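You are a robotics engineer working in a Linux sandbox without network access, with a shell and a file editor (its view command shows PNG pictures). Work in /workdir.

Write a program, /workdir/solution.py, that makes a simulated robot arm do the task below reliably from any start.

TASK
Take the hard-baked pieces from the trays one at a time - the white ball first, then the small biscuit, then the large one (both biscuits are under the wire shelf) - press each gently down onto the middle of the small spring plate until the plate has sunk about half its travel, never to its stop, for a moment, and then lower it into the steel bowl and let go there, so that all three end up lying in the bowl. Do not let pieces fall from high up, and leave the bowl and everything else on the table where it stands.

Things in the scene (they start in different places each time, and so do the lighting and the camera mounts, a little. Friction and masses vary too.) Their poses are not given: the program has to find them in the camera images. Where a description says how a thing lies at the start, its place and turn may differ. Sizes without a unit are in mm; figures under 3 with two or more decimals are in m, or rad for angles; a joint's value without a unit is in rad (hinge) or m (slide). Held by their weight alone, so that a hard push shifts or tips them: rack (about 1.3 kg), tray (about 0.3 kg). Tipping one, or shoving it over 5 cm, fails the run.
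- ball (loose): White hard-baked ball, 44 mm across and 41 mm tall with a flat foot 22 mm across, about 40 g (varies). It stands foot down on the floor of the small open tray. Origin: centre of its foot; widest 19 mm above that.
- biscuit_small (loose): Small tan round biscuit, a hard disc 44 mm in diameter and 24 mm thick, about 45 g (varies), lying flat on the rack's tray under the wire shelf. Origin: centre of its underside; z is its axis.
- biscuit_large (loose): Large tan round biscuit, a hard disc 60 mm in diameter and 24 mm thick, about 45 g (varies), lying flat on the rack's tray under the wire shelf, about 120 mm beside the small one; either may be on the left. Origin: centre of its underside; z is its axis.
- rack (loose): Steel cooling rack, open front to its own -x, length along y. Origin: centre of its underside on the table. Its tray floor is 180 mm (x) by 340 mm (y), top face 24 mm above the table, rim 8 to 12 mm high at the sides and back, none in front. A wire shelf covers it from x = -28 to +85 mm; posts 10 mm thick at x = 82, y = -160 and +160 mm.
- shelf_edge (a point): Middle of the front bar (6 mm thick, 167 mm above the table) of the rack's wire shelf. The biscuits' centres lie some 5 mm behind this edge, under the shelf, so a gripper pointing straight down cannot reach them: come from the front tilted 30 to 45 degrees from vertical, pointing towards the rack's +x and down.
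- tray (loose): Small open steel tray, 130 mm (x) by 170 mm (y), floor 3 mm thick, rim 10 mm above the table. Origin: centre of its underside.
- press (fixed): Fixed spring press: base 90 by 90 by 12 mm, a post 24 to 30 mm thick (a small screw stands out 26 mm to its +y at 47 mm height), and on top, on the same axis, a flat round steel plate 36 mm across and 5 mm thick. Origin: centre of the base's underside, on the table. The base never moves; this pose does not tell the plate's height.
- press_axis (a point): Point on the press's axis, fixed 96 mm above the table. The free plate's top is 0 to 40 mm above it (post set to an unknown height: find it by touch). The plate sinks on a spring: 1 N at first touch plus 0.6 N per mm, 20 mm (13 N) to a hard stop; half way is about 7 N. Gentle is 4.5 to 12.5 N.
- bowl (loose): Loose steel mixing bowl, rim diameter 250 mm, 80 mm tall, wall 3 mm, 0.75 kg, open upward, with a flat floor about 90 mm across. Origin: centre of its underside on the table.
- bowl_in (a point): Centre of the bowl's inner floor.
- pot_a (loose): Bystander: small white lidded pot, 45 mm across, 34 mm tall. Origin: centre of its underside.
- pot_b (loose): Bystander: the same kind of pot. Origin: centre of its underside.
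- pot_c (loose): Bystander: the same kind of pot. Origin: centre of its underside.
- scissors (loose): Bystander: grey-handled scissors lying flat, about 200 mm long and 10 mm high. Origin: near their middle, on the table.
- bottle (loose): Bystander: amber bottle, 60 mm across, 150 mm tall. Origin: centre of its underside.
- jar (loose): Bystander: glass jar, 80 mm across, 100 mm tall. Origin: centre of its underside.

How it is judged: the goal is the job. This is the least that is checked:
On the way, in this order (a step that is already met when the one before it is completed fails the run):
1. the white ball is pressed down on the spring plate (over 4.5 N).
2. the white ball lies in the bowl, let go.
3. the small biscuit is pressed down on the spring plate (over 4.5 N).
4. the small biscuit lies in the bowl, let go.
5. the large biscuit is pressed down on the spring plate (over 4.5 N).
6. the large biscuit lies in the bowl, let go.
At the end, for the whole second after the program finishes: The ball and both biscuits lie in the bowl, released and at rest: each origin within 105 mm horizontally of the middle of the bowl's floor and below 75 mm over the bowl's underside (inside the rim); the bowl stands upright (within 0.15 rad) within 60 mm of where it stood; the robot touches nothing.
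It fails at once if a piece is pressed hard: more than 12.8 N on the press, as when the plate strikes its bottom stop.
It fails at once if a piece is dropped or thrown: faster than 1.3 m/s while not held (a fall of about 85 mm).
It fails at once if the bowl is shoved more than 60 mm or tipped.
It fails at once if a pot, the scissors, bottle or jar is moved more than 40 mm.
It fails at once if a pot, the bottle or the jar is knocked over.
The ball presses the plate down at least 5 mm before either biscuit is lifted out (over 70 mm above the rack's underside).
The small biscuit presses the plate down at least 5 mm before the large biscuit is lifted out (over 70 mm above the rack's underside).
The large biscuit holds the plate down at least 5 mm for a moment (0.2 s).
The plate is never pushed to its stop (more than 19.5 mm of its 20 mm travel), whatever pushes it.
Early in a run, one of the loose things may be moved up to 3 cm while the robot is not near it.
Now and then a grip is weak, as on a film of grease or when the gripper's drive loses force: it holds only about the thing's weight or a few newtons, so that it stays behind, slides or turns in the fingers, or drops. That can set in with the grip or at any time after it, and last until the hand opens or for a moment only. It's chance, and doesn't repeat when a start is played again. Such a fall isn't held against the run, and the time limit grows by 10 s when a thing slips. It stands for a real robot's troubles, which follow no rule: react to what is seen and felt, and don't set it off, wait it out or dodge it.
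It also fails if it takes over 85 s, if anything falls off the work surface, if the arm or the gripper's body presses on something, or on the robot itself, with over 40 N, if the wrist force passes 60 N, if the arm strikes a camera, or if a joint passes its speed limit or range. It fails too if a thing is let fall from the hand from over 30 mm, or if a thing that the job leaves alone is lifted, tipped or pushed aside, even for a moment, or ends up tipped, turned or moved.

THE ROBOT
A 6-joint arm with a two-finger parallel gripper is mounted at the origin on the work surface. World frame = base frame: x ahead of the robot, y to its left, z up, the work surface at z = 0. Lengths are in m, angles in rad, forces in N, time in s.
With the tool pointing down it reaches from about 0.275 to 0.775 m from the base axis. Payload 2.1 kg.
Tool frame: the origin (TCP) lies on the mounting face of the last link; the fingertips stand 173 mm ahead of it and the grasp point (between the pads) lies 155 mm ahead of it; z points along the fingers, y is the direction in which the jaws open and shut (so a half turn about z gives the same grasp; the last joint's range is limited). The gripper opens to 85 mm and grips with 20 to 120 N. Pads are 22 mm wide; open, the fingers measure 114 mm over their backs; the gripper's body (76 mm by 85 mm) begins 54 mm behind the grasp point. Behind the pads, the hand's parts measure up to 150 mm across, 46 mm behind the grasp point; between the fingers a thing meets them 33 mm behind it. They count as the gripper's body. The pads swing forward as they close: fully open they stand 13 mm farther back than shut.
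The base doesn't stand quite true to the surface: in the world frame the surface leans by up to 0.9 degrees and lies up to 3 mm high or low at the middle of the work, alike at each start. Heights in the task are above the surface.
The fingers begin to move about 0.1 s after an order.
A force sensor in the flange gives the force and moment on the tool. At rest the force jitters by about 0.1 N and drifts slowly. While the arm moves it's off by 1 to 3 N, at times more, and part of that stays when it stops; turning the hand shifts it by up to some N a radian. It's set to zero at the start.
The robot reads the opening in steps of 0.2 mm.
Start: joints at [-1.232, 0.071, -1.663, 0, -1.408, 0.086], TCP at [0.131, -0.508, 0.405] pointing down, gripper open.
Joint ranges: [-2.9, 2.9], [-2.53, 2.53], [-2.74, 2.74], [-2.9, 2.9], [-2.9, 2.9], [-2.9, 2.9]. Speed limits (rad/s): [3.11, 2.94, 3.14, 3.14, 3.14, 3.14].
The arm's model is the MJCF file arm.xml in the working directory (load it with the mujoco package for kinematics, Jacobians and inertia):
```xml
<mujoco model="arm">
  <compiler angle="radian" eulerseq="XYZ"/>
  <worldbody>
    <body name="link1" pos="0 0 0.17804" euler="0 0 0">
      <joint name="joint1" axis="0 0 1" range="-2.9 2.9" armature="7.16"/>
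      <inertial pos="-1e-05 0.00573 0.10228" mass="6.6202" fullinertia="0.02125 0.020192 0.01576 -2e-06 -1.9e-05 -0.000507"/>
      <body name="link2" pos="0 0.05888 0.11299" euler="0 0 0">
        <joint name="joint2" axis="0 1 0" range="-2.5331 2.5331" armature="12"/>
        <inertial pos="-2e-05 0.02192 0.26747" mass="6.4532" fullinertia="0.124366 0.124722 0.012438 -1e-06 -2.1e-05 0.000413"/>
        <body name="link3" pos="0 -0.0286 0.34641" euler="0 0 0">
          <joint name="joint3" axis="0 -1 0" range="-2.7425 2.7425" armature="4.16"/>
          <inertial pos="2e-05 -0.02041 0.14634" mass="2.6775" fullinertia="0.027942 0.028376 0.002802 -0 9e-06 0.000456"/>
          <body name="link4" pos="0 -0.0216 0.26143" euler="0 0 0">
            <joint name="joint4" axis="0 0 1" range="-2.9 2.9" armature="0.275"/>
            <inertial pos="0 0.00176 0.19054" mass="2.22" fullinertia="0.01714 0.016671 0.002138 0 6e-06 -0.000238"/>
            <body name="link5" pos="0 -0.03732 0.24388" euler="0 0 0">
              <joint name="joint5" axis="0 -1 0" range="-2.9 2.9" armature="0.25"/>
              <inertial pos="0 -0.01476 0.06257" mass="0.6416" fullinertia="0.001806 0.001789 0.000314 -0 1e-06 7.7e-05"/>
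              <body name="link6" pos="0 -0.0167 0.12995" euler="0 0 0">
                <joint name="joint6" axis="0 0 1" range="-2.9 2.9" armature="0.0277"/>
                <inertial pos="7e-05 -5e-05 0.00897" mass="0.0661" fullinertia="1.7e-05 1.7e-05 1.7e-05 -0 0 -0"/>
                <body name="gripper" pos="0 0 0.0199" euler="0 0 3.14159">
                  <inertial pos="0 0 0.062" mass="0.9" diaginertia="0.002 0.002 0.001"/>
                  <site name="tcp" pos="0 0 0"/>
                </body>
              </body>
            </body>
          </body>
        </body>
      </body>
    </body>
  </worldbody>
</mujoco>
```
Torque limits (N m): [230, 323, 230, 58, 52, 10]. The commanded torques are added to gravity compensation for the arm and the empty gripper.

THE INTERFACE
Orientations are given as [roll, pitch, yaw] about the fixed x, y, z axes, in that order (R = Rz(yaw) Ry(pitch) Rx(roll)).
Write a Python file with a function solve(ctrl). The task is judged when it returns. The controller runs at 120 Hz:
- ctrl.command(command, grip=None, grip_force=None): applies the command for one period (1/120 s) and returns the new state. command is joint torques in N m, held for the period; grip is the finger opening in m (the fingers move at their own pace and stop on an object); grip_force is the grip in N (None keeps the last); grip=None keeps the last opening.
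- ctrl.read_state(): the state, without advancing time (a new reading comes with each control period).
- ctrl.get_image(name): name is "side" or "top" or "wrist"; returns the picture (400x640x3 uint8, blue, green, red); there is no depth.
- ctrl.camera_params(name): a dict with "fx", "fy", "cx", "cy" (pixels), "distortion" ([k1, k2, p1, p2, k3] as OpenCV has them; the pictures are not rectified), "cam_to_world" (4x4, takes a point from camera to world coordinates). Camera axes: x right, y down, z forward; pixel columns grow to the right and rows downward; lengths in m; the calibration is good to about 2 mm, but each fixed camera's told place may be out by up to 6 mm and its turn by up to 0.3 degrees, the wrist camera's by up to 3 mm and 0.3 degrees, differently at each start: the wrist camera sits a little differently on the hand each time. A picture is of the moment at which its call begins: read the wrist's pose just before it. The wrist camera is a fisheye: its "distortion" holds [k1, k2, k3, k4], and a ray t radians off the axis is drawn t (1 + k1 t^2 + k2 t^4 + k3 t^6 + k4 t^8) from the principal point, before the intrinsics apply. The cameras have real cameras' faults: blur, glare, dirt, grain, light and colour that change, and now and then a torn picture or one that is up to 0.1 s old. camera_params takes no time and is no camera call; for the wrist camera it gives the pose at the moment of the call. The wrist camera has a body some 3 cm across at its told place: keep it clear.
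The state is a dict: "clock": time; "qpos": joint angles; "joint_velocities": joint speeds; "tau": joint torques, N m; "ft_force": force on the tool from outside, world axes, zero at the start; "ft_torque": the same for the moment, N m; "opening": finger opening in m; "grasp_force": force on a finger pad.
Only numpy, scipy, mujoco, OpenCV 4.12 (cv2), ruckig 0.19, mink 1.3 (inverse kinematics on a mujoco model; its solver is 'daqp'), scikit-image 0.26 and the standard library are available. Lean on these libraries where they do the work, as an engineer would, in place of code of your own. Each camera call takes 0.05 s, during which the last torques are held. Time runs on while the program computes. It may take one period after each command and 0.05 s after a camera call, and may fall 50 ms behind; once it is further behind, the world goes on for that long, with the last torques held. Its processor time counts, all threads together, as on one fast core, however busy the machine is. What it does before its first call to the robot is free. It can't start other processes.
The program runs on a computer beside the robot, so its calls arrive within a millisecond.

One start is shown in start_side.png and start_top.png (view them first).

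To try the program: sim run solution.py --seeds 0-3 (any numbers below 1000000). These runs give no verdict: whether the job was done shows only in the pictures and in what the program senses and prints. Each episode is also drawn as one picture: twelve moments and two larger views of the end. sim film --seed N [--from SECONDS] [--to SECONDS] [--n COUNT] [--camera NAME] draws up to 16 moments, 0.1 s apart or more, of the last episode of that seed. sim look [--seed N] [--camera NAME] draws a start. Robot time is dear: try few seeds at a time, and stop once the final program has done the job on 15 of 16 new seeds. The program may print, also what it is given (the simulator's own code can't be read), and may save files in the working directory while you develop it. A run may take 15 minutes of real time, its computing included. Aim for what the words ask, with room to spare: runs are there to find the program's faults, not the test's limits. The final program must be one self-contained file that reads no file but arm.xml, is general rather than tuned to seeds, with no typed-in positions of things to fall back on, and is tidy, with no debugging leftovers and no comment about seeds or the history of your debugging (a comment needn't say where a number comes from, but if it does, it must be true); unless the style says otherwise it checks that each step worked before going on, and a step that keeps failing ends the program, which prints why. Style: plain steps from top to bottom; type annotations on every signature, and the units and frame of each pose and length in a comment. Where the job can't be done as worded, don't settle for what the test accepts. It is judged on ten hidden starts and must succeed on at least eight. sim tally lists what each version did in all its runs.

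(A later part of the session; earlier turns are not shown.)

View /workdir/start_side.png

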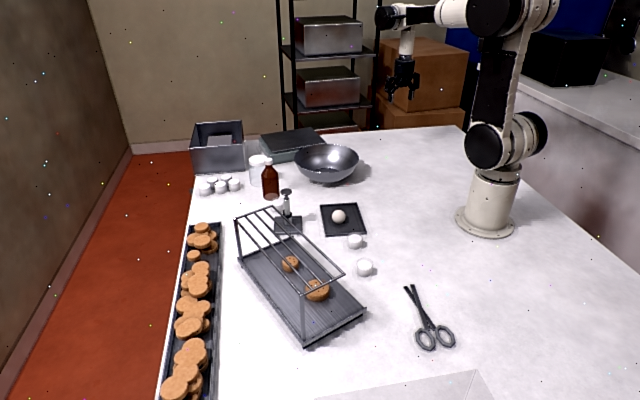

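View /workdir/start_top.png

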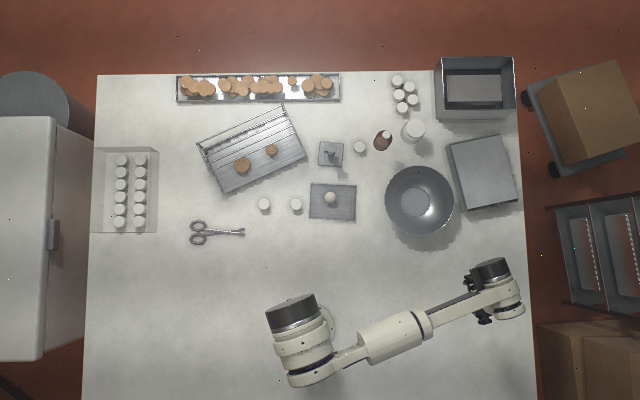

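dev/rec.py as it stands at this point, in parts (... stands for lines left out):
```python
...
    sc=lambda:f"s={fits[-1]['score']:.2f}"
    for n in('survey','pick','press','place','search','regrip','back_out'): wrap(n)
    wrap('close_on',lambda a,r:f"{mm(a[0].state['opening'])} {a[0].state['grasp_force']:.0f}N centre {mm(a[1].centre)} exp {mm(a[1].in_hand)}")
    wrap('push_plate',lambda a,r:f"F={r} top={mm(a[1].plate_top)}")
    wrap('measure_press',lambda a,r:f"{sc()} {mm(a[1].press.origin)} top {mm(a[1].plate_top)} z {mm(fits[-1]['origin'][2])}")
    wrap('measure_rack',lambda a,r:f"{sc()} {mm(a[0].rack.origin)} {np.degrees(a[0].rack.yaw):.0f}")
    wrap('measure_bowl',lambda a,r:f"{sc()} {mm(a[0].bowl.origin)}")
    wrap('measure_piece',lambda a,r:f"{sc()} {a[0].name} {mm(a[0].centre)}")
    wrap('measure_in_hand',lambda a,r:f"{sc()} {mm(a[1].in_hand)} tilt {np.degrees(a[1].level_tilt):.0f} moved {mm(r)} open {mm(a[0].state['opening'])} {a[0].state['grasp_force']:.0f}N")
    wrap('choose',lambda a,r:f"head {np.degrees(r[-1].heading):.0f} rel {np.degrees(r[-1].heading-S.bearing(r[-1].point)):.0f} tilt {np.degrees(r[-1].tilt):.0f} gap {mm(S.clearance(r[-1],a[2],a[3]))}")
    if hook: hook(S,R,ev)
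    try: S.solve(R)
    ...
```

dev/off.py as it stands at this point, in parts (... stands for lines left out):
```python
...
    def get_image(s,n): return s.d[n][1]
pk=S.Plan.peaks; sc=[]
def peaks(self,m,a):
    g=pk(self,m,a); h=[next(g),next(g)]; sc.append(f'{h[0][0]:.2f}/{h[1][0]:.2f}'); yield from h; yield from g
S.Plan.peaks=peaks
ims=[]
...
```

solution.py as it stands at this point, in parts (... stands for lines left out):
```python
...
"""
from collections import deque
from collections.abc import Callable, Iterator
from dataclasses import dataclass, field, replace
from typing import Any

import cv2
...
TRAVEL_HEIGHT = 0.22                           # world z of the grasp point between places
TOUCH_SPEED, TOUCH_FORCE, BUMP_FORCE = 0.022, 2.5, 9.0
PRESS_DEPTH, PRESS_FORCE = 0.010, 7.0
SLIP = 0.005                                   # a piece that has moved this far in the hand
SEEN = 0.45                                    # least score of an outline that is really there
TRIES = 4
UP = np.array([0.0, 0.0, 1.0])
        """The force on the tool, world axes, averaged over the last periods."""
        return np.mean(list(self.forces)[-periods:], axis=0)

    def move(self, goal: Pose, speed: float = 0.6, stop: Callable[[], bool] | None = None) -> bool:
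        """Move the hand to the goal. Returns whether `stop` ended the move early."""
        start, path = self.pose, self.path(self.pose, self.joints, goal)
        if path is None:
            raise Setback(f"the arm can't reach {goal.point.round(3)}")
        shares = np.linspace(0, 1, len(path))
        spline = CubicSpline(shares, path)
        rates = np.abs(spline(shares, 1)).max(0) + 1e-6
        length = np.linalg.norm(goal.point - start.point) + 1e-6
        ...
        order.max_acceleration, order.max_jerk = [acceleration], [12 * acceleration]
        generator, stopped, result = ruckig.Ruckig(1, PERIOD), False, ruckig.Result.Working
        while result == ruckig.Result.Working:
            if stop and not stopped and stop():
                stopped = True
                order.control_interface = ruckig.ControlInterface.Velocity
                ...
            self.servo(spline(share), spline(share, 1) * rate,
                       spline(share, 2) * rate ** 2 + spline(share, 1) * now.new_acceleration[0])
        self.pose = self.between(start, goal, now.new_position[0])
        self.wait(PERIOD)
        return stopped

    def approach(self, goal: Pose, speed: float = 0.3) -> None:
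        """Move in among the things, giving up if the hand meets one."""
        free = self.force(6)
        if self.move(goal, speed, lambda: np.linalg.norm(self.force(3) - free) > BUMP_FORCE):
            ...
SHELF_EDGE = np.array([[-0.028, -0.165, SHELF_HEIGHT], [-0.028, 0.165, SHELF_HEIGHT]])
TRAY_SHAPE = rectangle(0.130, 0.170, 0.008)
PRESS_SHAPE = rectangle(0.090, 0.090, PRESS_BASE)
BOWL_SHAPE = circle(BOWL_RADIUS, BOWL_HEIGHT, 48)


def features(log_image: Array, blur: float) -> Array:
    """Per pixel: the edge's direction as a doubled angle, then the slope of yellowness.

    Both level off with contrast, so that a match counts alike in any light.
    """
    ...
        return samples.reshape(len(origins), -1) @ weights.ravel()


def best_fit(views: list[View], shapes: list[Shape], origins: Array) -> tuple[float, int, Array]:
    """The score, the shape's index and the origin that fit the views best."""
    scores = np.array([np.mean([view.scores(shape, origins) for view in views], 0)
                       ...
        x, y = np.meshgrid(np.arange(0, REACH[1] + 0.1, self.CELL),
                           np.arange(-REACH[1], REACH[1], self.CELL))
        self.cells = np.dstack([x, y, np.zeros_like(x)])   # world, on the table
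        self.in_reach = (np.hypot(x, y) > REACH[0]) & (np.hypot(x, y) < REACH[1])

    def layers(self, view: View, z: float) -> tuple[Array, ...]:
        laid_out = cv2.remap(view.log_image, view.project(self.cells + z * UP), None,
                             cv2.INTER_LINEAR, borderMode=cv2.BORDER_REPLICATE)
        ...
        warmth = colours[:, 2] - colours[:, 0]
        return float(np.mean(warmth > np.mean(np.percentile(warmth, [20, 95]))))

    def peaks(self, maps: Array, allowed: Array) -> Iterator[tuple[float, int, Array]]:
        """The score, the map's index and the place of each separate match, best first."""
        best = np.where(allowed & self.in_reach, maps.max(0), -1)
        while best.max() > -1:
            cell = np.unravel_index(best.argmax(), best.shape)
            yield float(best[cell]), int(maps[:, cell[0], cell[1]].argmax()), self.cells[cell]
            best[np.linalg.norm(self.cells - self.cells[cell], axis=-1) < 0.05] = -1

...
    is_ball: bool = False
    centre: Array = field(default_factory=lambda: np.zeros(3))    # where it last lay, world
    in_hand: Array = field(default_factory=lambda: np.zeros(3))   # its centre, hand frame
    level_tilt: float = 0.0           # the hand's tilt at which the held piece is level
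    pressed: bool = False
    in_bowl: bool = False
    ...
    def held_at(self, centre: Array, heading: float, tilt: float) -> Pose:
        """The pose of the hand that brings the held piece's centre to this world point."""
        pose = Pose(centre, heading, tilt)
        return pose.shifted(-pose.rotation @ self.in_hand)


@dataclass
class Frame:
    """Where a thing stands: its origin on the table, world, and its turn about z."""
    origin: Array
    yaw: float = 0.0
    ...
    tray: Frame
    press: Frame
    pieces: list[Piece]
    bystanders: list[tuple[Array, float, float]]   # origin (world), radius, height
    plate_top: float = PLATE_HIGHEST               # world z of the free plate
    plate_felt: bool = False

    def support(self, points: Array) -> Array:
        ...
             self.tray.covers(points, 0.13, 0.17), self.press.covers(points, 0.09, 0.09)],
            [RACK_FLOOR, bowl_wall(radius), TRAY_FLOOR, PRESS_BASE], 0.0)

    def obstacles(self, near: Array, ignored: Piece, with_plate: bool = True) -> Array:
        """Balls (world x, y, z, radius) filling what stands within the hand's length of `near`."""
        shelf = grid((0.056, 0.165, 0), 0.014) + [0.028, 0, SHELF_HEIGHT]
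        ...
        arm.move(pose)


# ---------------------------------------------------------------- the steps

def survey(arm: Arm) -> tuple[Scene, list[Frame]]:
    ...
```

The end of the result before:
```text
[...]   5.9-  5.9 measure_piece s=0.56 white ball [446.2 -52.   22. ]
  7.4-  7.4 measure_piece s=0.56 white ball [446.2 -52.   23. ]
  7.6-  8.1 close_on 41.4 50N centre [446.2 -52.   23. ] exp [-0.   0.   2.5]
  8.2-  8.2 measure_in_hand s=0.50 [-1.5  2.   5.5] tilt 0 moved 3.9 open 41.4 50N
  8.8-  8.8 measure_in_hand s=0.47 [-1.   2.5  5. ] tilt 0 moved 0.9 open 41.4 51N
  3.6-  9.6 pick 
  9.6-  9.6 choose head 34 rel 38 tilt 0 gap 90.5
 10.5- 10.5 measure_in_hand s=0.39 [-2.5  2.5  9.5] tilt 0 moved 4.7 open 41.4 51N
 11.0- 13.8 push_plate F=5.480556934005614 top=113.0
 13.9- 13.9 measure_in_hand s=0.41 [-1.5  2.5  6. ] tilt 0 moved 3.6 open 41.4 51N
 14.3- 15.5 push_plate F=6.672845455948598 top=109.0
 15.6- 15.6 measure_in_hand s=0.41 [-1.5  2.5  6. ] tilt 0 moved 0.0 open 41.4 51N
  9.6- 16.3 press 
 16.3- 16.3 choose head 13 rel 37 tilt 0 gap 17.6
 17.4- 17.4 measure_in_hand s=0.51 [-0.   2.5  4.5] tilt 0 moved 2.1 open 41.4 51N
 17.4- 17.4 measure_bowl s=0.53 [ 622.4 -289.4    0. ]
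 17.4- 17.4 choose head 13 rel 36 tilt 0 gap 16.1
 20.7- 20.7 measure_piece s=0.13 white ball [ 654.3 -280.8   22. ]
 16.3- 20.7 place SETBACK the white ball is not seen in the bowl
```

View /workdir/pics/m0.png

View /workdir/pics/m1.png

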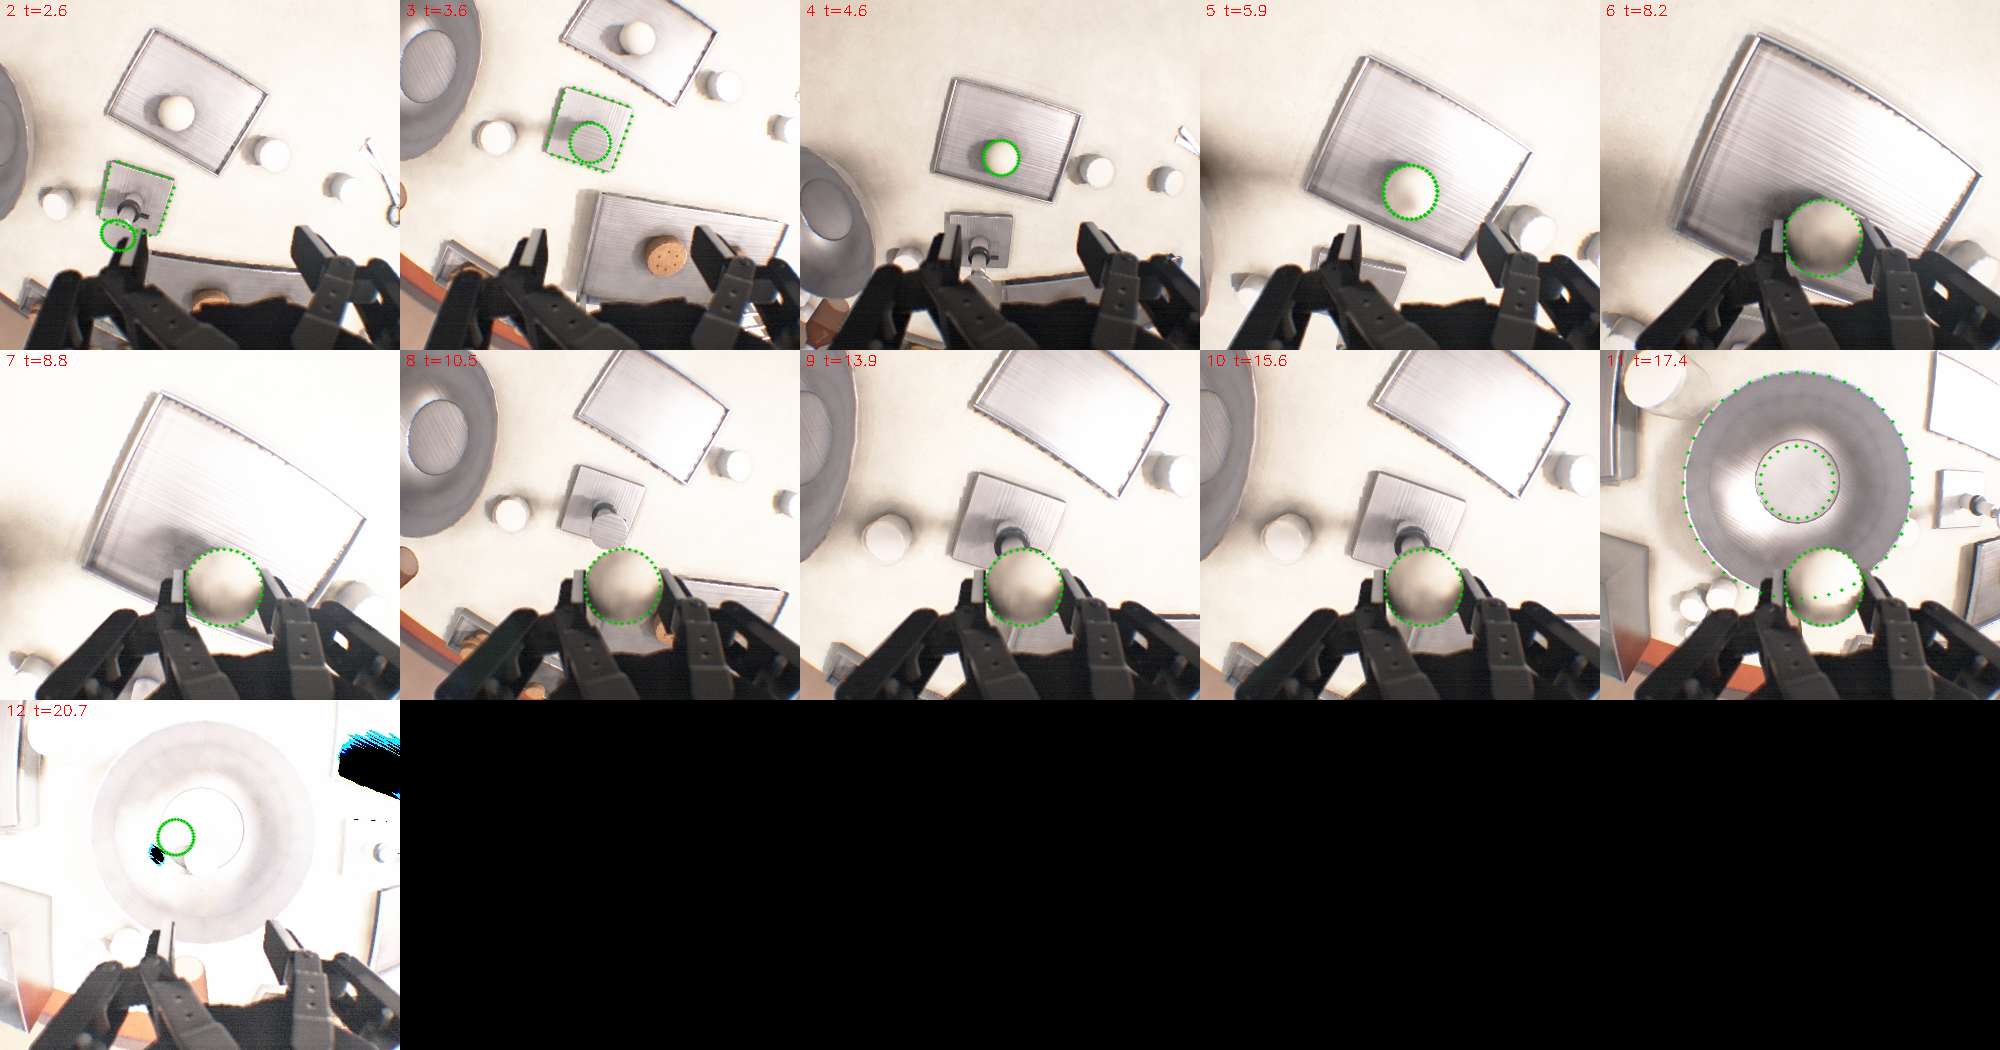

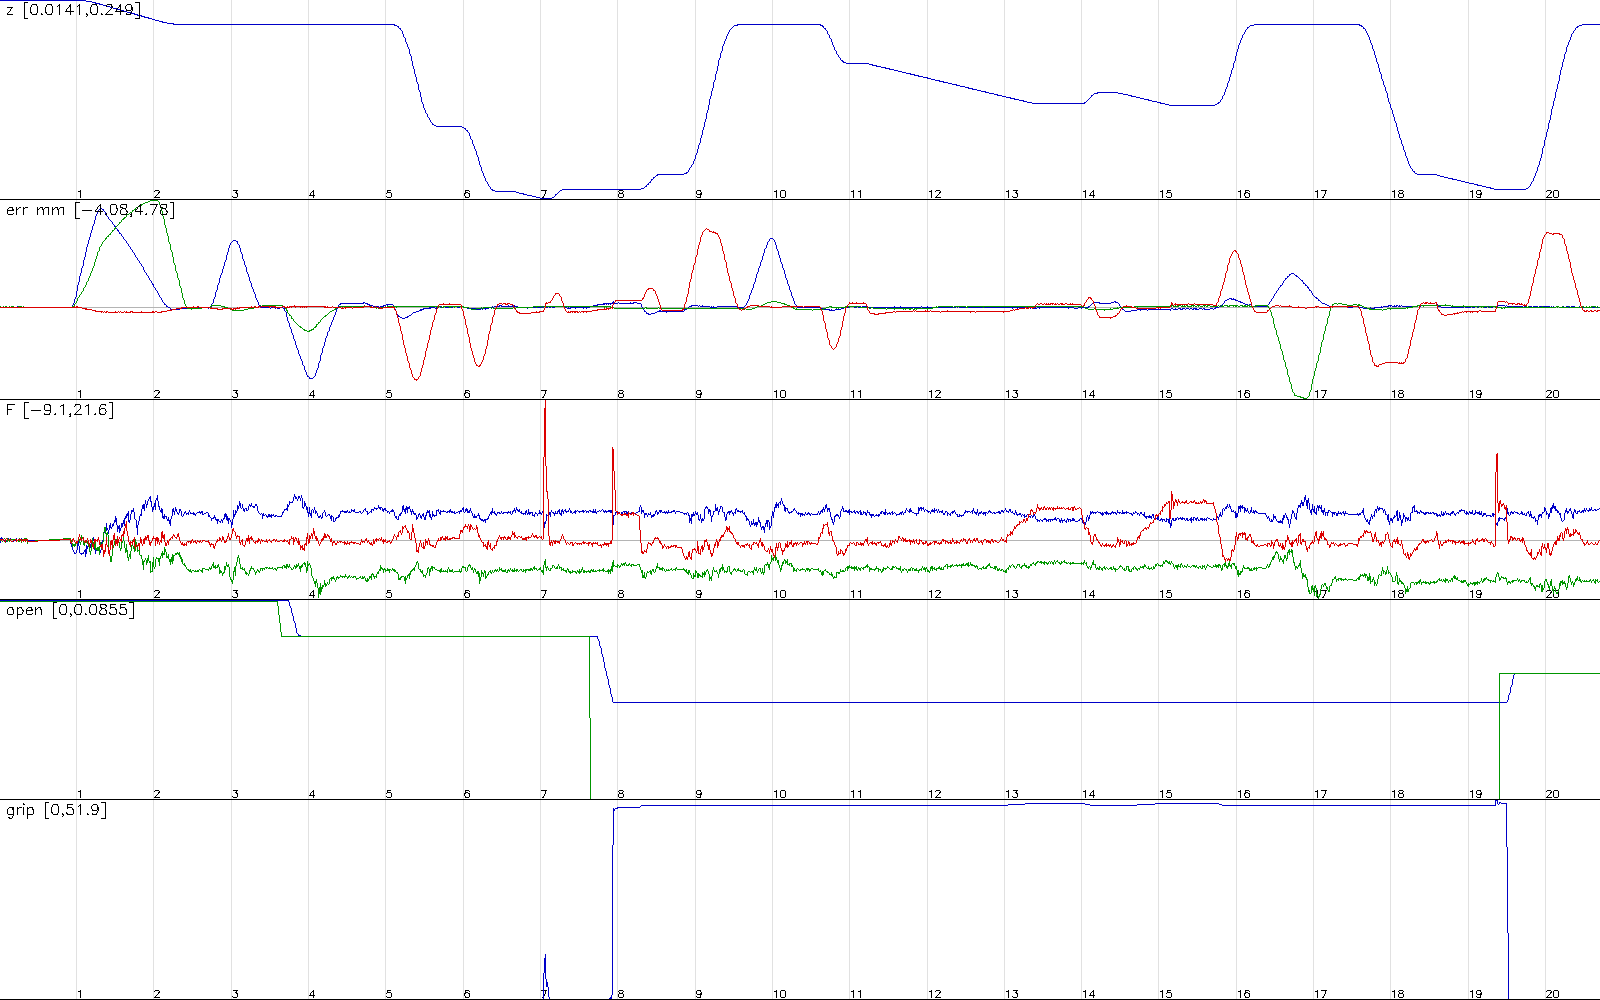

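```bash
cd /workdir; python - <<'E'
s=open('solution.py').read()
def rep(a,b,n=1):
    global s
    assert s.count(a)>=1,a
    s=s.replace(a,b)
rep('''        """Move the hand to the goal. Returns whether `stop` ended the move early."""
''','''        """Move the hand to the goal. Returns whether `stop` ended the move early.

        The hand also halts if the fingers close in, which is how a piece leaving them feels.
        """
        least_opening = self.state["opening"] - 0.005 if self.is_holding() else -1.0
''')
rep('''            if stop and not stopped and stop():''','''            if not stopped and (self.state["opening"] < least_opening or (stop and stop())):''')
rep('''        self.wait(PERIOD)
        return stopped
''','''        self.wait(PERIOD)
        if self.state["opening"] < least_opening:
            raise Setback("the piece slipped in the fingers on the way")
        return stopped
''')
rep('''    def move(self, goal''','''    def is_holding(self) -> bool:
        return self.grip == 0 and self.state["opening"] > 0.012

    def move(self, goal''')
rep('''def best_fit(''','''def look(arm: Arm, measure: Callable[[View], bool]) -> bool:
    """Take wrist pictures until the measurement works in one. Returns whether it did."""
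    return any(measure(View(arm, "wrist")) for _ in range(3))


def best_fit(''')
rep('''    level_tilt: float = 0.0 ''','''    sighted: Array = field(default_factory=lambda: np.zeros(3))   # the same as the camera has it
    shifted: bool = False             # it has slid or turned since it was grasped
    level_tilt: float = 0.0 ''')
rep('''    bystanders: list[tuple[Array, float, float]]   # origin (world), radius, height
''','''    bystanders: list[tuple[Array, float, float]]   # origin (world), radius, height
    first_plan: Plan                               # how the table looked at the start
''')
rep("BOWL_SHAPE = circle(BOWL_RADIUS, BOWL_HEIGHT, 48)","BOWL_SHAPE = circle(BOWL_RADIUS, BOWL_HEIGHT, 48)\nBOWL_FLOOR_SHAPE = circle(0.055, BOWL_FLOOR, 24)    # the line that shows round the floor")
a=s.index("# ---------------------------------------------------------------- the steps")
s=s[:a]+'''# ---------------------------------------------------------------- measuring

def survey(arm: Arm) -> tuple[Scene, list[Frame]]:
    """Find everything roughly with the fixed cameras; also returns likely places of the press."""
    plan = Plan(arm)
    cells = plan.cells

    def find(shape: Shape, allowed: Array, yaws: Array = np.zeros(1)) -> Iterator[Frame]:
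        maps = plan.score_maps([shape.turned(turn(yaw)) for yaw in yaws])
        return (Frame(place, yaws[index]) for index, place in plan.peaks(maps, allowed))

    bowl = next(find(BOWL_SHAPE, plan.in_reach))
    free = bowl.distance(cells) > 0.14
    rack = next(find(RACK_SHAPE, free & plan.in_reach, np.radians(np.arange(-90, 90, 5))))
    rack.yaw += np.pi * round((bearing(rack.origin) - rack.yaw) / np.pi)    # open to the robot
    free &= ~rack.covers(cells, 0.21, 0.37)
    tray = next(find(TRAY_SHAPE, free & plan.in_reach, np.radians(np.arange(-90, 90, 7.5))))
    free &= ~tray.covers(cells, 0.15, 0.19)
    presses = list(islice(find(PRESS_SHAPE, free & plan.in_reach, np.radians(np.arange(0, 90, 9))), 3))
    free &= ~presses[0].covers(cells, 0.12, 0.12)

    ball = Piece("white ball", 0.044, 0.041, is_ball=True)
    small, large = Piece("small biscuit", 0.044, 0.024), Piece("large biscuit", 0.060, 0.024)
    spot = next(find(ball.disc(TRAY_FLOOR), tray.covers(cells, 0.10, 0.14)))
    ball.centre = spot.origin + (TRAY_FLOOR + ball.waist) * UP
    spots = islice(find(large.disc(RACK_FLOOR), rack.covers(cells, 0.15, 0.31)), 2)
    small.centre, large.centre = sorted(
        (spot.origin + (RACK_FLOOR + large.waist) * UP for spot in spots), key=plan.tan_share)

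    bystanders = []
    for shape, count, radius, height in BYSTANDERS:
        for spot in list(islice(find(shape, free & plan.near_reach), count)):
            bystanders.append((spot.origin, radius, height))
            free &= spot.distance(cells) > radius + 0.02
    return Scene(bowl, rack, tray, presses[0], [ball, small, large], bystanders, plan), presses


def measure_press(arm: Arm, scene: Scene, likely: list[Frame]) -> None:
    """Look down on the press from either side, for its axis and the plate's rough height."""
    yaws = np.radians(np.arange(-12, 13, 3))
    heights = np.arange(PLATE_LOWEST - 0.004, PLATE_HIGHEST + 0.005, 0.002)
    for guess in likely * 2:
        above = Pose(guess.origin, bearing(guess.origin) + USUAL_HEADING, 0.0).raised()
        views = []
        for aside in (-0.07, 0.07):
            arm.move(above.shifted(aside * turn(bearing(guess.origin))[:, 1]), speed=1.0)
            views.append(View(arm, "wrist"))
        bases = [PRESS_SHAPE.turned(turn(guess.yaw + yaw)) for yaw in yaws]
        _, index, origin = locate(views, bases, guess.origin, 0.024)
        _, _, origin = best_fit(views, [bases[index]], origin + grid((0.003, 0.003, 0.008), 0.001))
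        whole = [bases[index] + circle(PLATE_RADIUS, height - 0.001) for height in heights]
        score, level, origin = best_fit(views, whole, origin + grid((0.003, 0.003, 0), 0.0006))
        if score > SEEN:
            scene.press = Frame(origin * [1, 1, 0], guess.yaw + yaws[index])
            scene.plate_top = origin[2] + heights[level]
            return
    raise Setback("the press can't be found")


def measure_rack(scene: Scene, view: View) -> bool:
    yaws = scene.rack.yaw + np.radians(np.arange(-9, 10, 1.5))
    model = RACK_SHAPE + bar(*SHELF_EDGE, 10)
    shapes = [model.turned(turn(yaw)) for yaw in yaws]
    score, index, origin = locate([view], shapes, scene.rack.origin, 0.039)
    if score > SEEN:
        scene.rack = Frame(origin, yaws[index])
    return score > SEEN


def measure_bowl(scene: Scene, view: View) -> bool:
    score, _, origin = locate([view], [BOWL_SHAPE + BOWL_FLOOR_SHAPE], scene.bowl.origin, 0.045)
    if score > SEEN:
        scene.bowl = Frame(origin)
    return score > SEEN


def measure_piece(scene: Scene, piece: Piece, view: View, span: float) -> bool:
    """Correct where the piece lies, within `span`. Returns whether it was seen."""
    spots = piece.centre + grid((span, span, 0), 0.003)
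    spots[:, 2] += scene.support(spots) - scene.support(piece.centre)
    spots = spots[scene.is_vacant(spots, piece)]
    if len(spots) == 0:
        return False
    _, _, rough = best_fit([view], [piece.shape], spots)
    score, _, centre = locate([view], [piece.shape], rough, 0.003)
    if score > SEEN:
        piece.centre = centre
    return score > SEEN


def sight_in_hand(arm: Arm, piece: Piece, view: View) -> tuple[float, Array, float]:
    """The score, the held piece's centre (hand frame) and how far it has turned in the pads.

    One picture tells distance poorly, so it is only sought where its weight or the plate push it.
    """
    slants = np.zeros(1) if piece.is_ball else np.radians(np.arange(-40, 41, 8))
    shapes = [piece.shape.turned(turn(arm.pose.heading, piece.level_tilt + slant - arm.pose.tilt))
              for slant in slants]
    axes = turn(arm.pose.heading, piece.level_tilt - arm.pose.tilt).T
    centre = view.hand + view.hand_rotation @ piece.sighted
    _, index, centre = best_fit([view], shapes, centre + grid((0, 0.0045, 0.021), 0.0015) @ axes)
    score, _, centre = best_fit([view], [shapes[index]], centre + grid((0, 0.002, 0.002), 0.0005) @ axes)
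    return score, (centre - view.hand) @ view.hand_rotation, float(slants[index])


def measure_in_hand(arm: Arm, piece: Piece, view: View) -> bool:
    """Follow any sliding or turning of the held piece. Returns whether it was seen."""
    if not arm.is_holding():
        raise Setback(f"the {piece.name} has left the fingers")
    score, centre, slant = sight_in_hand(arm, piece, view)
    slide = (centre - piece.sighted) * [1, 0, 1]
    if score > SEEN and (np.linalg.norm(slide) > SLIP or abs(slant) > 0.2):
        piece.in_hand, piece.sighted = piece.in_hand + slide, centre
        piece.level_tilt += slant
        piece.shifted = True
    return score > SEEN


# ---------------------------------------------------------------- the steps

def grasp_pose(piece: Piece, heading: float, tilt: float) -> Pose:
    """The pads' lowest corners close a little above the piece's underside."""
    gap = 0.006 if piece.is_ball else 0.004
    height = fingertip_drop(piece.diameter, tilt) + gap - piece.waist
    return Pose(piece.centre + height * UP, heading, tilt)


def close_on(arm: Arm, piece: Piece) -> None:
    """Grip the piece, and note how it then sits in the hand."""
    opening = arm.grip
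    arm.set_fingers(0.0)
    if abs(arm.state["opening"] - piece.diameter) > 0.007:
        arm.set_fingers(opening)
        raise Setback(f"the fingers did not close across the {piece.name}")
    piece.in_hand = piece.sighted = (piece.centre - arm.pose.point) @ arm.pose.rotation * [1, 0, 1]
    piece.level_tilt, piece.shifted = arm.pose.tilt, False

    def note(view: View) -> bool:
        score, centre, _ = sight_in_hand(arm, piece, view)
        if score > SEEN:
            piece.sighted = centre
            piece.in_hand[1] = centre[1]    # the camera's sideways error, shared by all it locates
        return score > SEEN

    look(arm, note)


def pick(arm: Arm, scene: Scene, piece: Piece) -> None:
    """Look at the piece, feel for what it lies on, grasp it and draw it out."""
    opening = arm.grip = min(piece.diameter + 0.026, FULL_OPENING)
    on_rack = bool(scene.rack.covers(piece.centre, 0.18, 0.34))

    def way_in() -> list[Pose]:
        headings, tilts = headings_at(piece.centre), np.radians([0, 20, 40])
        if on_rack:
            headings = sorted(headings, key=lambda heading: abs(heading - scene.rack.yaw))[:7]
            tilts = np.radians([36, 40, 44])
        poses = [grasp_pose(piece, heading, tilt) for tilt in tilts for heading in headings]
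        return choose(arm, [[pose.withdrawn(), pose] for pose in poses], opening,
                      scene.obstacles(piece.centre, piece))

    arm.move(way_in()[0], speed=0.9)
    if not look(arm, lambda view: (not on_rack or measure_rack(scene, view))
                and measure_piece(scene, piece, view, 0.045)):
        raise Setback(f"the {piece.name} is not seen where it was")
    above, grasp = way_in()
    heading, tilt = grasp.heading, grasp.tilt
    line_up(arm, above)
    arm.approach(grasp.backed(0.075), speed=0.4)
    if not look(arm, lambda view: measure_piece(scene, piece, view, 0.015)):
        raise Setback(f"the {piece.name} can't be made out from close by")

    if piece.centre[2] < PLATE_LOWEST:              # not one that was left lying on the plate
        eye, drop = arm.pose.point + arm.pose.rotation @ CAMERA, fingertip_drop(opening, tilt)
        arm.approach(Pose(piece.centre + (drop - piece.waist + 0.010) * UP, heading, tilt))
        if not arm.touch_down(0.024):
            raise Setback(f"nothing is felt under the {piece.name}")
        ray, z = piece.centre - eye, arm.pose.point[2] - drop + piece.waist
        piece.centre = eye + ray * (z - eye[2]) / ray[2]
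    grasp = grasp_pose(piece, heading, tilt)
    arm.move(grasp, speed=0.2)
    close_on(arm, piece)

    arm.move(grasp.backed(0.018), speed=0.1)
    look(arm, lambda view: measure_in_hand(arm, piece, view))
    if piece.shifted:
        arm.touch_down(0.018 * np.cos(tilt))
        arm.set_fingers(opening)
        raise Setback(f"the {piece.name} slid in the fingers")
    arm.move(grasp.withdrawn(), speed=0.4)


def push_plate(arm: Arm, lowest: Pose) -> float:
    """Sink until the plate pushes back as it does half way down; returns the force at rest."""
    arm.wait(0.15)
    free = arm.force(18)[2]
    arm.move(lowest, TOUCH_SPEED, lambda: arm.force(6)[2] - free > PRESS_FORCE - 0.2)
    arm.wait(0.3)
    return float(arm.force(18)[2] - free)


def regrip(arm: Arm, piece: Piece, sunk: float) -> None:
    """Let the plate come back up, stand the piece on it and take it afresh."""
    arm.move(arm.pose.shifted(sunk * UP), speed=0.05)
    piece.centre = piece.held_centre(arm.pose) + (piece.waist - piece.depth(arm.pose.tilt)) * UP
    arm.set_fingers(piece.diameter + 0.016)
    arm.move(grasp_pose(piece, arm.pose.heading, arm.pose.tilt), speed=0.1)
    close_on(arm, piece)


def press(arm: Arm, scene: Scene, piece: Piece) -> None:
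    """Press the held piece on the middle of the plate, taking a new grip there if it slides."""
    tilt = float(np.clip(piece.level_tilt, 0, np.radians(45)))

    def on_plate(heading: float, top: float) -> Pose:
        return piece.held_at(scene.press.origin + (top + piece.depth(tilt)) * UP, heading, tilt)

    poses = [on_plate(heading, scene.plate_top - PRESS_DEPTH)
             for heading in headings_at(scene.press.origin)]
    above, _ = choose(arm, [[pose.raised(), pose] for pose in poses], piece.diameter,
                      scene.obstacles(scene.press.origin, piece, with_plate=False))
    heading = above.heading
    arm.move(above, speed=0.5)
    look(arm, lambda view: measure_in_hand(arm, piece, view))

    for _ in range(TRIES):
        clear = scene.plate_top + 0.008 if scene.plate_felt else PLATE_HIGHEST + 0.010
        arm.approach(on_plate(heading, clear), speed=0.2)
        force = push_plate(arm, on_plate(heading, scene.plate_top - PRESS_DEPTH - 0.007))
        sunk = max(force - PLATE_PRELOAD, 0) / PLATE_RATE
        look(arm, lambda view: measure_in_hand(arm, piece, view))
        piece.pressed = force > PRESS_FORCE - 1.2 and not piece.shifted
        if piece.shifted:
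            regrip(arm, piece, sunk)
        elif force > TOUCH_FORCE:
            scene.plate_top = arm.pose.point[2] - on_plate(heading, -sunk).point[2]
            scene.plate_felt = True
        else:
            scene.plate_top = max(scene.plate_top - 0.012, PLATE_LOWEST - 0.008)
        if piece.pressed:
            arm.move(arm.pose.raised(), speed=0.4)
            return
    raise Setback(f"the {piece.name} does not press the plate down")


def spots_in_bowl(scene: Scene, piece: Piece) -> Array:
    """Free places (world) on the bowl's floor: next to the other pieces, to leave room for more."""
    spots = scene.bowl.origin + ring(0.033, 0.0, 18) @ turn(bearing(scene.bowl.origin)).T
    others = [other for other in scene.pieces if other.in_bowl]
    if not others:
        return spots
    gaps = np.min([Frame(other.centre).distance(spots) - other.radius - piece.radius
                   for other in others], axis=0)
    wanted = 0.012 if len(others) == 1 else 0.1
    order = np.argsort(np.abs(gaps - wanted) + (gaps < 0.005))
    return spots[order[:6 if len(others) == 1 else 3]]


def place(arm: Arm, scene: Scene, piece: Piece) -> None:
    """Lower the held piece into the bowl until it is felt to rest, and let go."""
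    opening = piece.diameter + 0.010
    tilt = float(np.clip(piece.level_tilt, 0, np.radians(20)))   # more brings the camera to the rim

    def way_in() -> list[Pose]:
        height = (BOWL_FLOOR + 0.016 + piece.depth(tilt)) * UP
        spots = spots_in_bowl(scene, piece)
        poses = [piece.held_at(spot + height, heading, tilt)
                 for heading in headings_at(scene.bowl.origin)[:14] for spot in spots]
        return choose(arm, [[pose.raised(), pose] for pose in poses], opening,
                      scene.obstacles(scene.bowl.origin, piece))

    def measure(view: View) -> bool:
        measure_in_hand(arm, piece, view)
        view.hide(view.hand + view.hand_rotation @ piece.sighted + piece.shape.points)
        for other in scene.pieces:
            if other.in_bowl:
                measure_piece(scene, other, view, 0.036)
        return measure_bowl(scene, view)

    arm.move(way_in()[0], speed=0.5)
    if not look(arm, measure):
        raise Setback("the bowl is not seen")
    above, low = way_in()
    line_up(arm, above)
    arm.approach(low)
    arm.touch_down(0.024)       # unfelt only if the piece slides up; the floor is passed by then
    piece.centre = piece.held_centre(arm.pose)
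    arm.set_fingers(opening)
    arm.move(arm.pose.raised(), speed=0.4)


def find_again(arm: Arm, scene: Scene, piece: Piece) -> None:
    """Find a piece that has been let go or lost: close by if it is there, else anywhere."""
    last = piece.centre * [1, 1, 0]
    guesses = [(last + (scene.support(last) + piece.waist) * UP, 0.06)]
    if scene.press.distance(last) < 0.04:
        guesses.append((scene.press.origin + (scene.plate_top + piece.waist) * UP, 0.015))

    def measure(view: View) -> bool:
        for piece.centre, span in reversed(guesses):
            if measure_piece(scene, piece, view, span):
                return True
        return False

    if not look(arm, measure):
        arm.move(arm.home, speed=1.0)               # out of the fixed cameras' way
        plan, disc = Plan(arm), piece.disc(0.005)
        before = cv2.dilate(scene.first_plan.score_maps([disc])[0], np.ones((3, 3), np.uint8))
        before[scene.tray.covers(plan.cells, 0.13, 0.17) | scene.rack.covers(plan.cells, 0.18, 0.34)] = 0.1
        _, spot = next(plan.peaks(plan.score_maps([disc]) - before,
                                  plan.in_reach & scene.is_vacant(plan.cells, piece)))
        piece.centre = spot + (scene.support(spot) + piece.waist) * UP
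    piece.in_bowl = piece.pressed and bool(scene.bowl.distance(piece.centre) < 0.09)


def back_out(arm: Arm, piece: Piece) -> None:
    """After a setback: up to travel height, with the fingers open unless they hold the piece."""
    if arm.grip == 0:
        piece.centre = piece.held_centre(arm.pose)
    arm.wait(0.3)
    with suppress(Setback):
        arm.move(arm.pose.withdrawn(), speed=0.4)
    arm.move(arm.pose.withdrawn(), speed=0.4)
    if not arm.is_holding():
        arm.set_fingers(FULL_OPENING)


def bring_to_bowl(arm: Arm, scene: Scene, piece: Piece) -> None:
    """Pick, press and place one piece, carrying on from wherever a setback leaves it."""
    for attempt in range(TRIES):
        try:
            if attempt and not arm.is_holding():
                find_again(arm, scene, piece)
            if not piece.in_bowl:
                if not arm.is_holding():
                    pick(arm, scene, piece)
                if not piece.pressed:
                    press(arm, scene, piece)
                place(arm, scene, piece)
                find_again(arm, scene, piece)
            if not piece.in_bowl:
                raise Setback(f"the {piece.name} is not in the bowl")
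            return
        except Setback as setback:
            print(f"Setback: {setback}")
            back_out(arm, piece)
    raise Setback(f"the {piece.name} failed {TRIES} times")


def solve(ctrl: Any) -> None:
    cv2.setNumThreads(1)
    arm = Arm(ctrl)
    try:
        scene, likely_presses = survey(arm)
        measure_press(arm, scene, likely_presses)
        for piece in scene.pieces:
            bring_to_bowl(arm, scene, piece)
        print("All three pieces are pressed and lie in the bowl.")
    except Setback as setback:
        print(f"Stopped: {setback}")
'''
rep("from dataclasses","from contextlib import suppress\nfrom dataclasses")
rep("from typing","from itertools import islice\nfrom typing")
rep("SEEN = 0.45 ","SEEN = 0.30 ")
rep("SLIP = 0.005","SLIP = 0.004")
rep('''Iterator[tuple[float, int, Array]]:
        """The score, the map's index''','''Iterator[tuple[int, Array]]:
        """The map's index''')
rep("np.where(allowed & self.in_reach,","np.where(allowed,")
rep("yield float(best[cell]), int(","yield int(")
rep("(np.hypot(x, y) < REACH[1])\n","(np.hypot(x, y) < REACH[1])\n        self.near_reach = (np.hypot(x, y) > REACH[0]) & (np.hypot(x, y) < REACH[1] + 0.04)\n")
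rep('''

def features(''','''BYSTANDERS = [                                      # outline, how many, radius to keep off, height
    (circle(0.032, 0.050, warmth=3.0), 1, 0.040, 0.150),    # the bottle
    (circle(0.040, 0.100), 1, 0.045, 0.100),                # the jar
    (circle(0.0225, 0.034), 4, 0.026, 0.034),               # the pots, and one match to spare
]


def features(''')
rep('''        return pose.shifted(-pose.rotation @ self.in_hand)
''','''        return pose.shifted(-pose.rotation @ self.in_hand)

    def held_centre(self, pose: Pose) -> Array:
        """The held piece's centre, world, with the hand at this pose."""
        return pose.point + pose.rotation @ self.in_hand
''')
rep('''    def obstacles(self''','''    def is_vacant(self, points: Array, piece: Piece) -> Array:
        """At which world points the piece can't be mistaken for something known to stand there."""
        taken = [other.centre for other in self.pieces
                 if other is not piece and other.is_ball == piece.is_ball]
        if piece.is_ball:
            taken += [origin for origin, _, _ in self.bystanders]
        return np.all([Frame(origin).distance(points) > 0.034 for origin in taken], axis=0)

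    def obstacles(self''')
open('solution.py','w').write(s)
s=open('dev/rec.py').read()
rep("'search'","'find_again'")
rep('''f"F={r} top={mm(a[1].plate_top)}"''','''f"F={r:.2f} z={mm(a[0].pose.point[2])}"''')
rep("{a[0].name} {mm(a[0].centre)}","{a[1].name} {mm(a[1].centre)}")
rep("moved {mm(r)}","shifted {a[1].shifted}")
rep("    wrap('choose'","    wrap('sight_in_hand',lambda a,r:f'{r[0]:.2f} {mm(r[1])} {np.degrees(r[2]):.0f}')\n    wrap('choose'")
open('dev/rec.py','w').write(s)
s=open('dev/off.py').read()
rep("""    g=pk(self,m,a); h=[next(g),next(g)]; sc.append(f'{h[0][0]:.2f}/{h[1][0]:.2f}'); yield from h; yield from g""","""    for i,p in pk(self,m,a):
        c=np.round((p[:2]-self.cells[0,0,:2])/self.CELL).astype(int); sc.append(f'{m[i,c[1],c[0]]:.2f}'); yield i,p""")
open('dev/off.py','w').write(s)
E
OMP_NUM_THREADS=1 python dev/off.py
```

View /workdir/pics/m0.png

```text
data/cap_54768.pkl 1.19 0.73 0.76 0.77 0.62 0.41 0.34 0.34 0.72 0.69 0.56 0.54 0.51 0.39 0.38 0.35
data/cap_57982.pkl 1.40 0.91 0.78 0.80 0.70 0.43 0.39 0.50 0.76 0.75 0.65 0.53 0.44 0.43 0.40 0.38
data/cap_59040.pkl 1.03 0.73 0.67 0.82 0.52 0.43 0.42 0.46 0.72 0.71 0.55 0.37 0.53 0.44 0.44 0.42
data/cap_64950.pkl 1.31 0.62 0.58 0.72 0.35 0.33 0.30 0.46 0.67 0.66 0.54 0.30 0.45 0.40 0.38 0.38
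data/cap_65404.pkl 1.04 0.77 0.75 0.70 0.56 0.41 0.36 0.48 0.85 0.81 0.32 0.42 0.53 0.52 0.50 0.44
data/cap_67929.pkl 0.97 0.82 0.70 0.74 0.74 0.36 0.31 0.53 0.68 0.65 0.54 0.37 0.44 0.38 0.32 0.32
data/cap_68351.pkl 0.95 0.73 0.74 0.65 0.43 0.36 0.36 0.58 0.79 0.73 0.66 0.35 0.41 0.38 0.37 0.36
data/cap_69415.pkl 0.95 0.76 0.78 0.87 0.70 0.41 0.38 0.66 0.74 0.74 0.57 0.50 0.53 0.45 0.41 0.39
data/cap_75474.pkl 1.11 0.75 0.76 0.72 0.65 0.42 0.34 0.51 0.73 0.68 0.33 0.51 0.49 0.43 0.42 0.38
data/cap_77565.pkl 1.01 0.76 0.77 0.73 0.46 0.45 0.37 0.59 0.75 0.73 0.59 0.44 0.59 0.55 0.55 0.50
data/cap_82445.pkl 1.00 0.79 0.73 0.81 0.72 0.42 0.34 0.34 0.71 0.68 0.54 0.59 0.53 0.42 0.41 0.41
data/cap_89135.pkl 1.10 0.67 0.69 0.81 0.53 0.36 0.30 0.54 0.72 0.70 0.50 0.49 0.38 0.36 0.34 0.33
data/cap_89932.pkl 1.16 0.73 0.73 0.77 0.67 0.43 0.36 0.62 0.76 0.71 0.55 0.44 0.55 0.51 0.49 0.42
data/cap_92273.pkl 1.21 0.73 0.72 0.76 0.66 0.41 0.41 0.49 0.72 0.69 0.58 0.53 0.63 0.56 0.54 0.48
data/cap_94795.pkl 1.43 0.83 0.77 0.82 0.71 0.38 0.36 0.70 0.79 0.76 0.54 0.44 0.50 0.43 0.42 0.37
data/cap_95097.pkl 1.27 0.79 0.73 0.80 0.53 0.41 0.39 0.58 0.78 0.72 0.61 0.57 0.49 0.42 0.41 0.40
```

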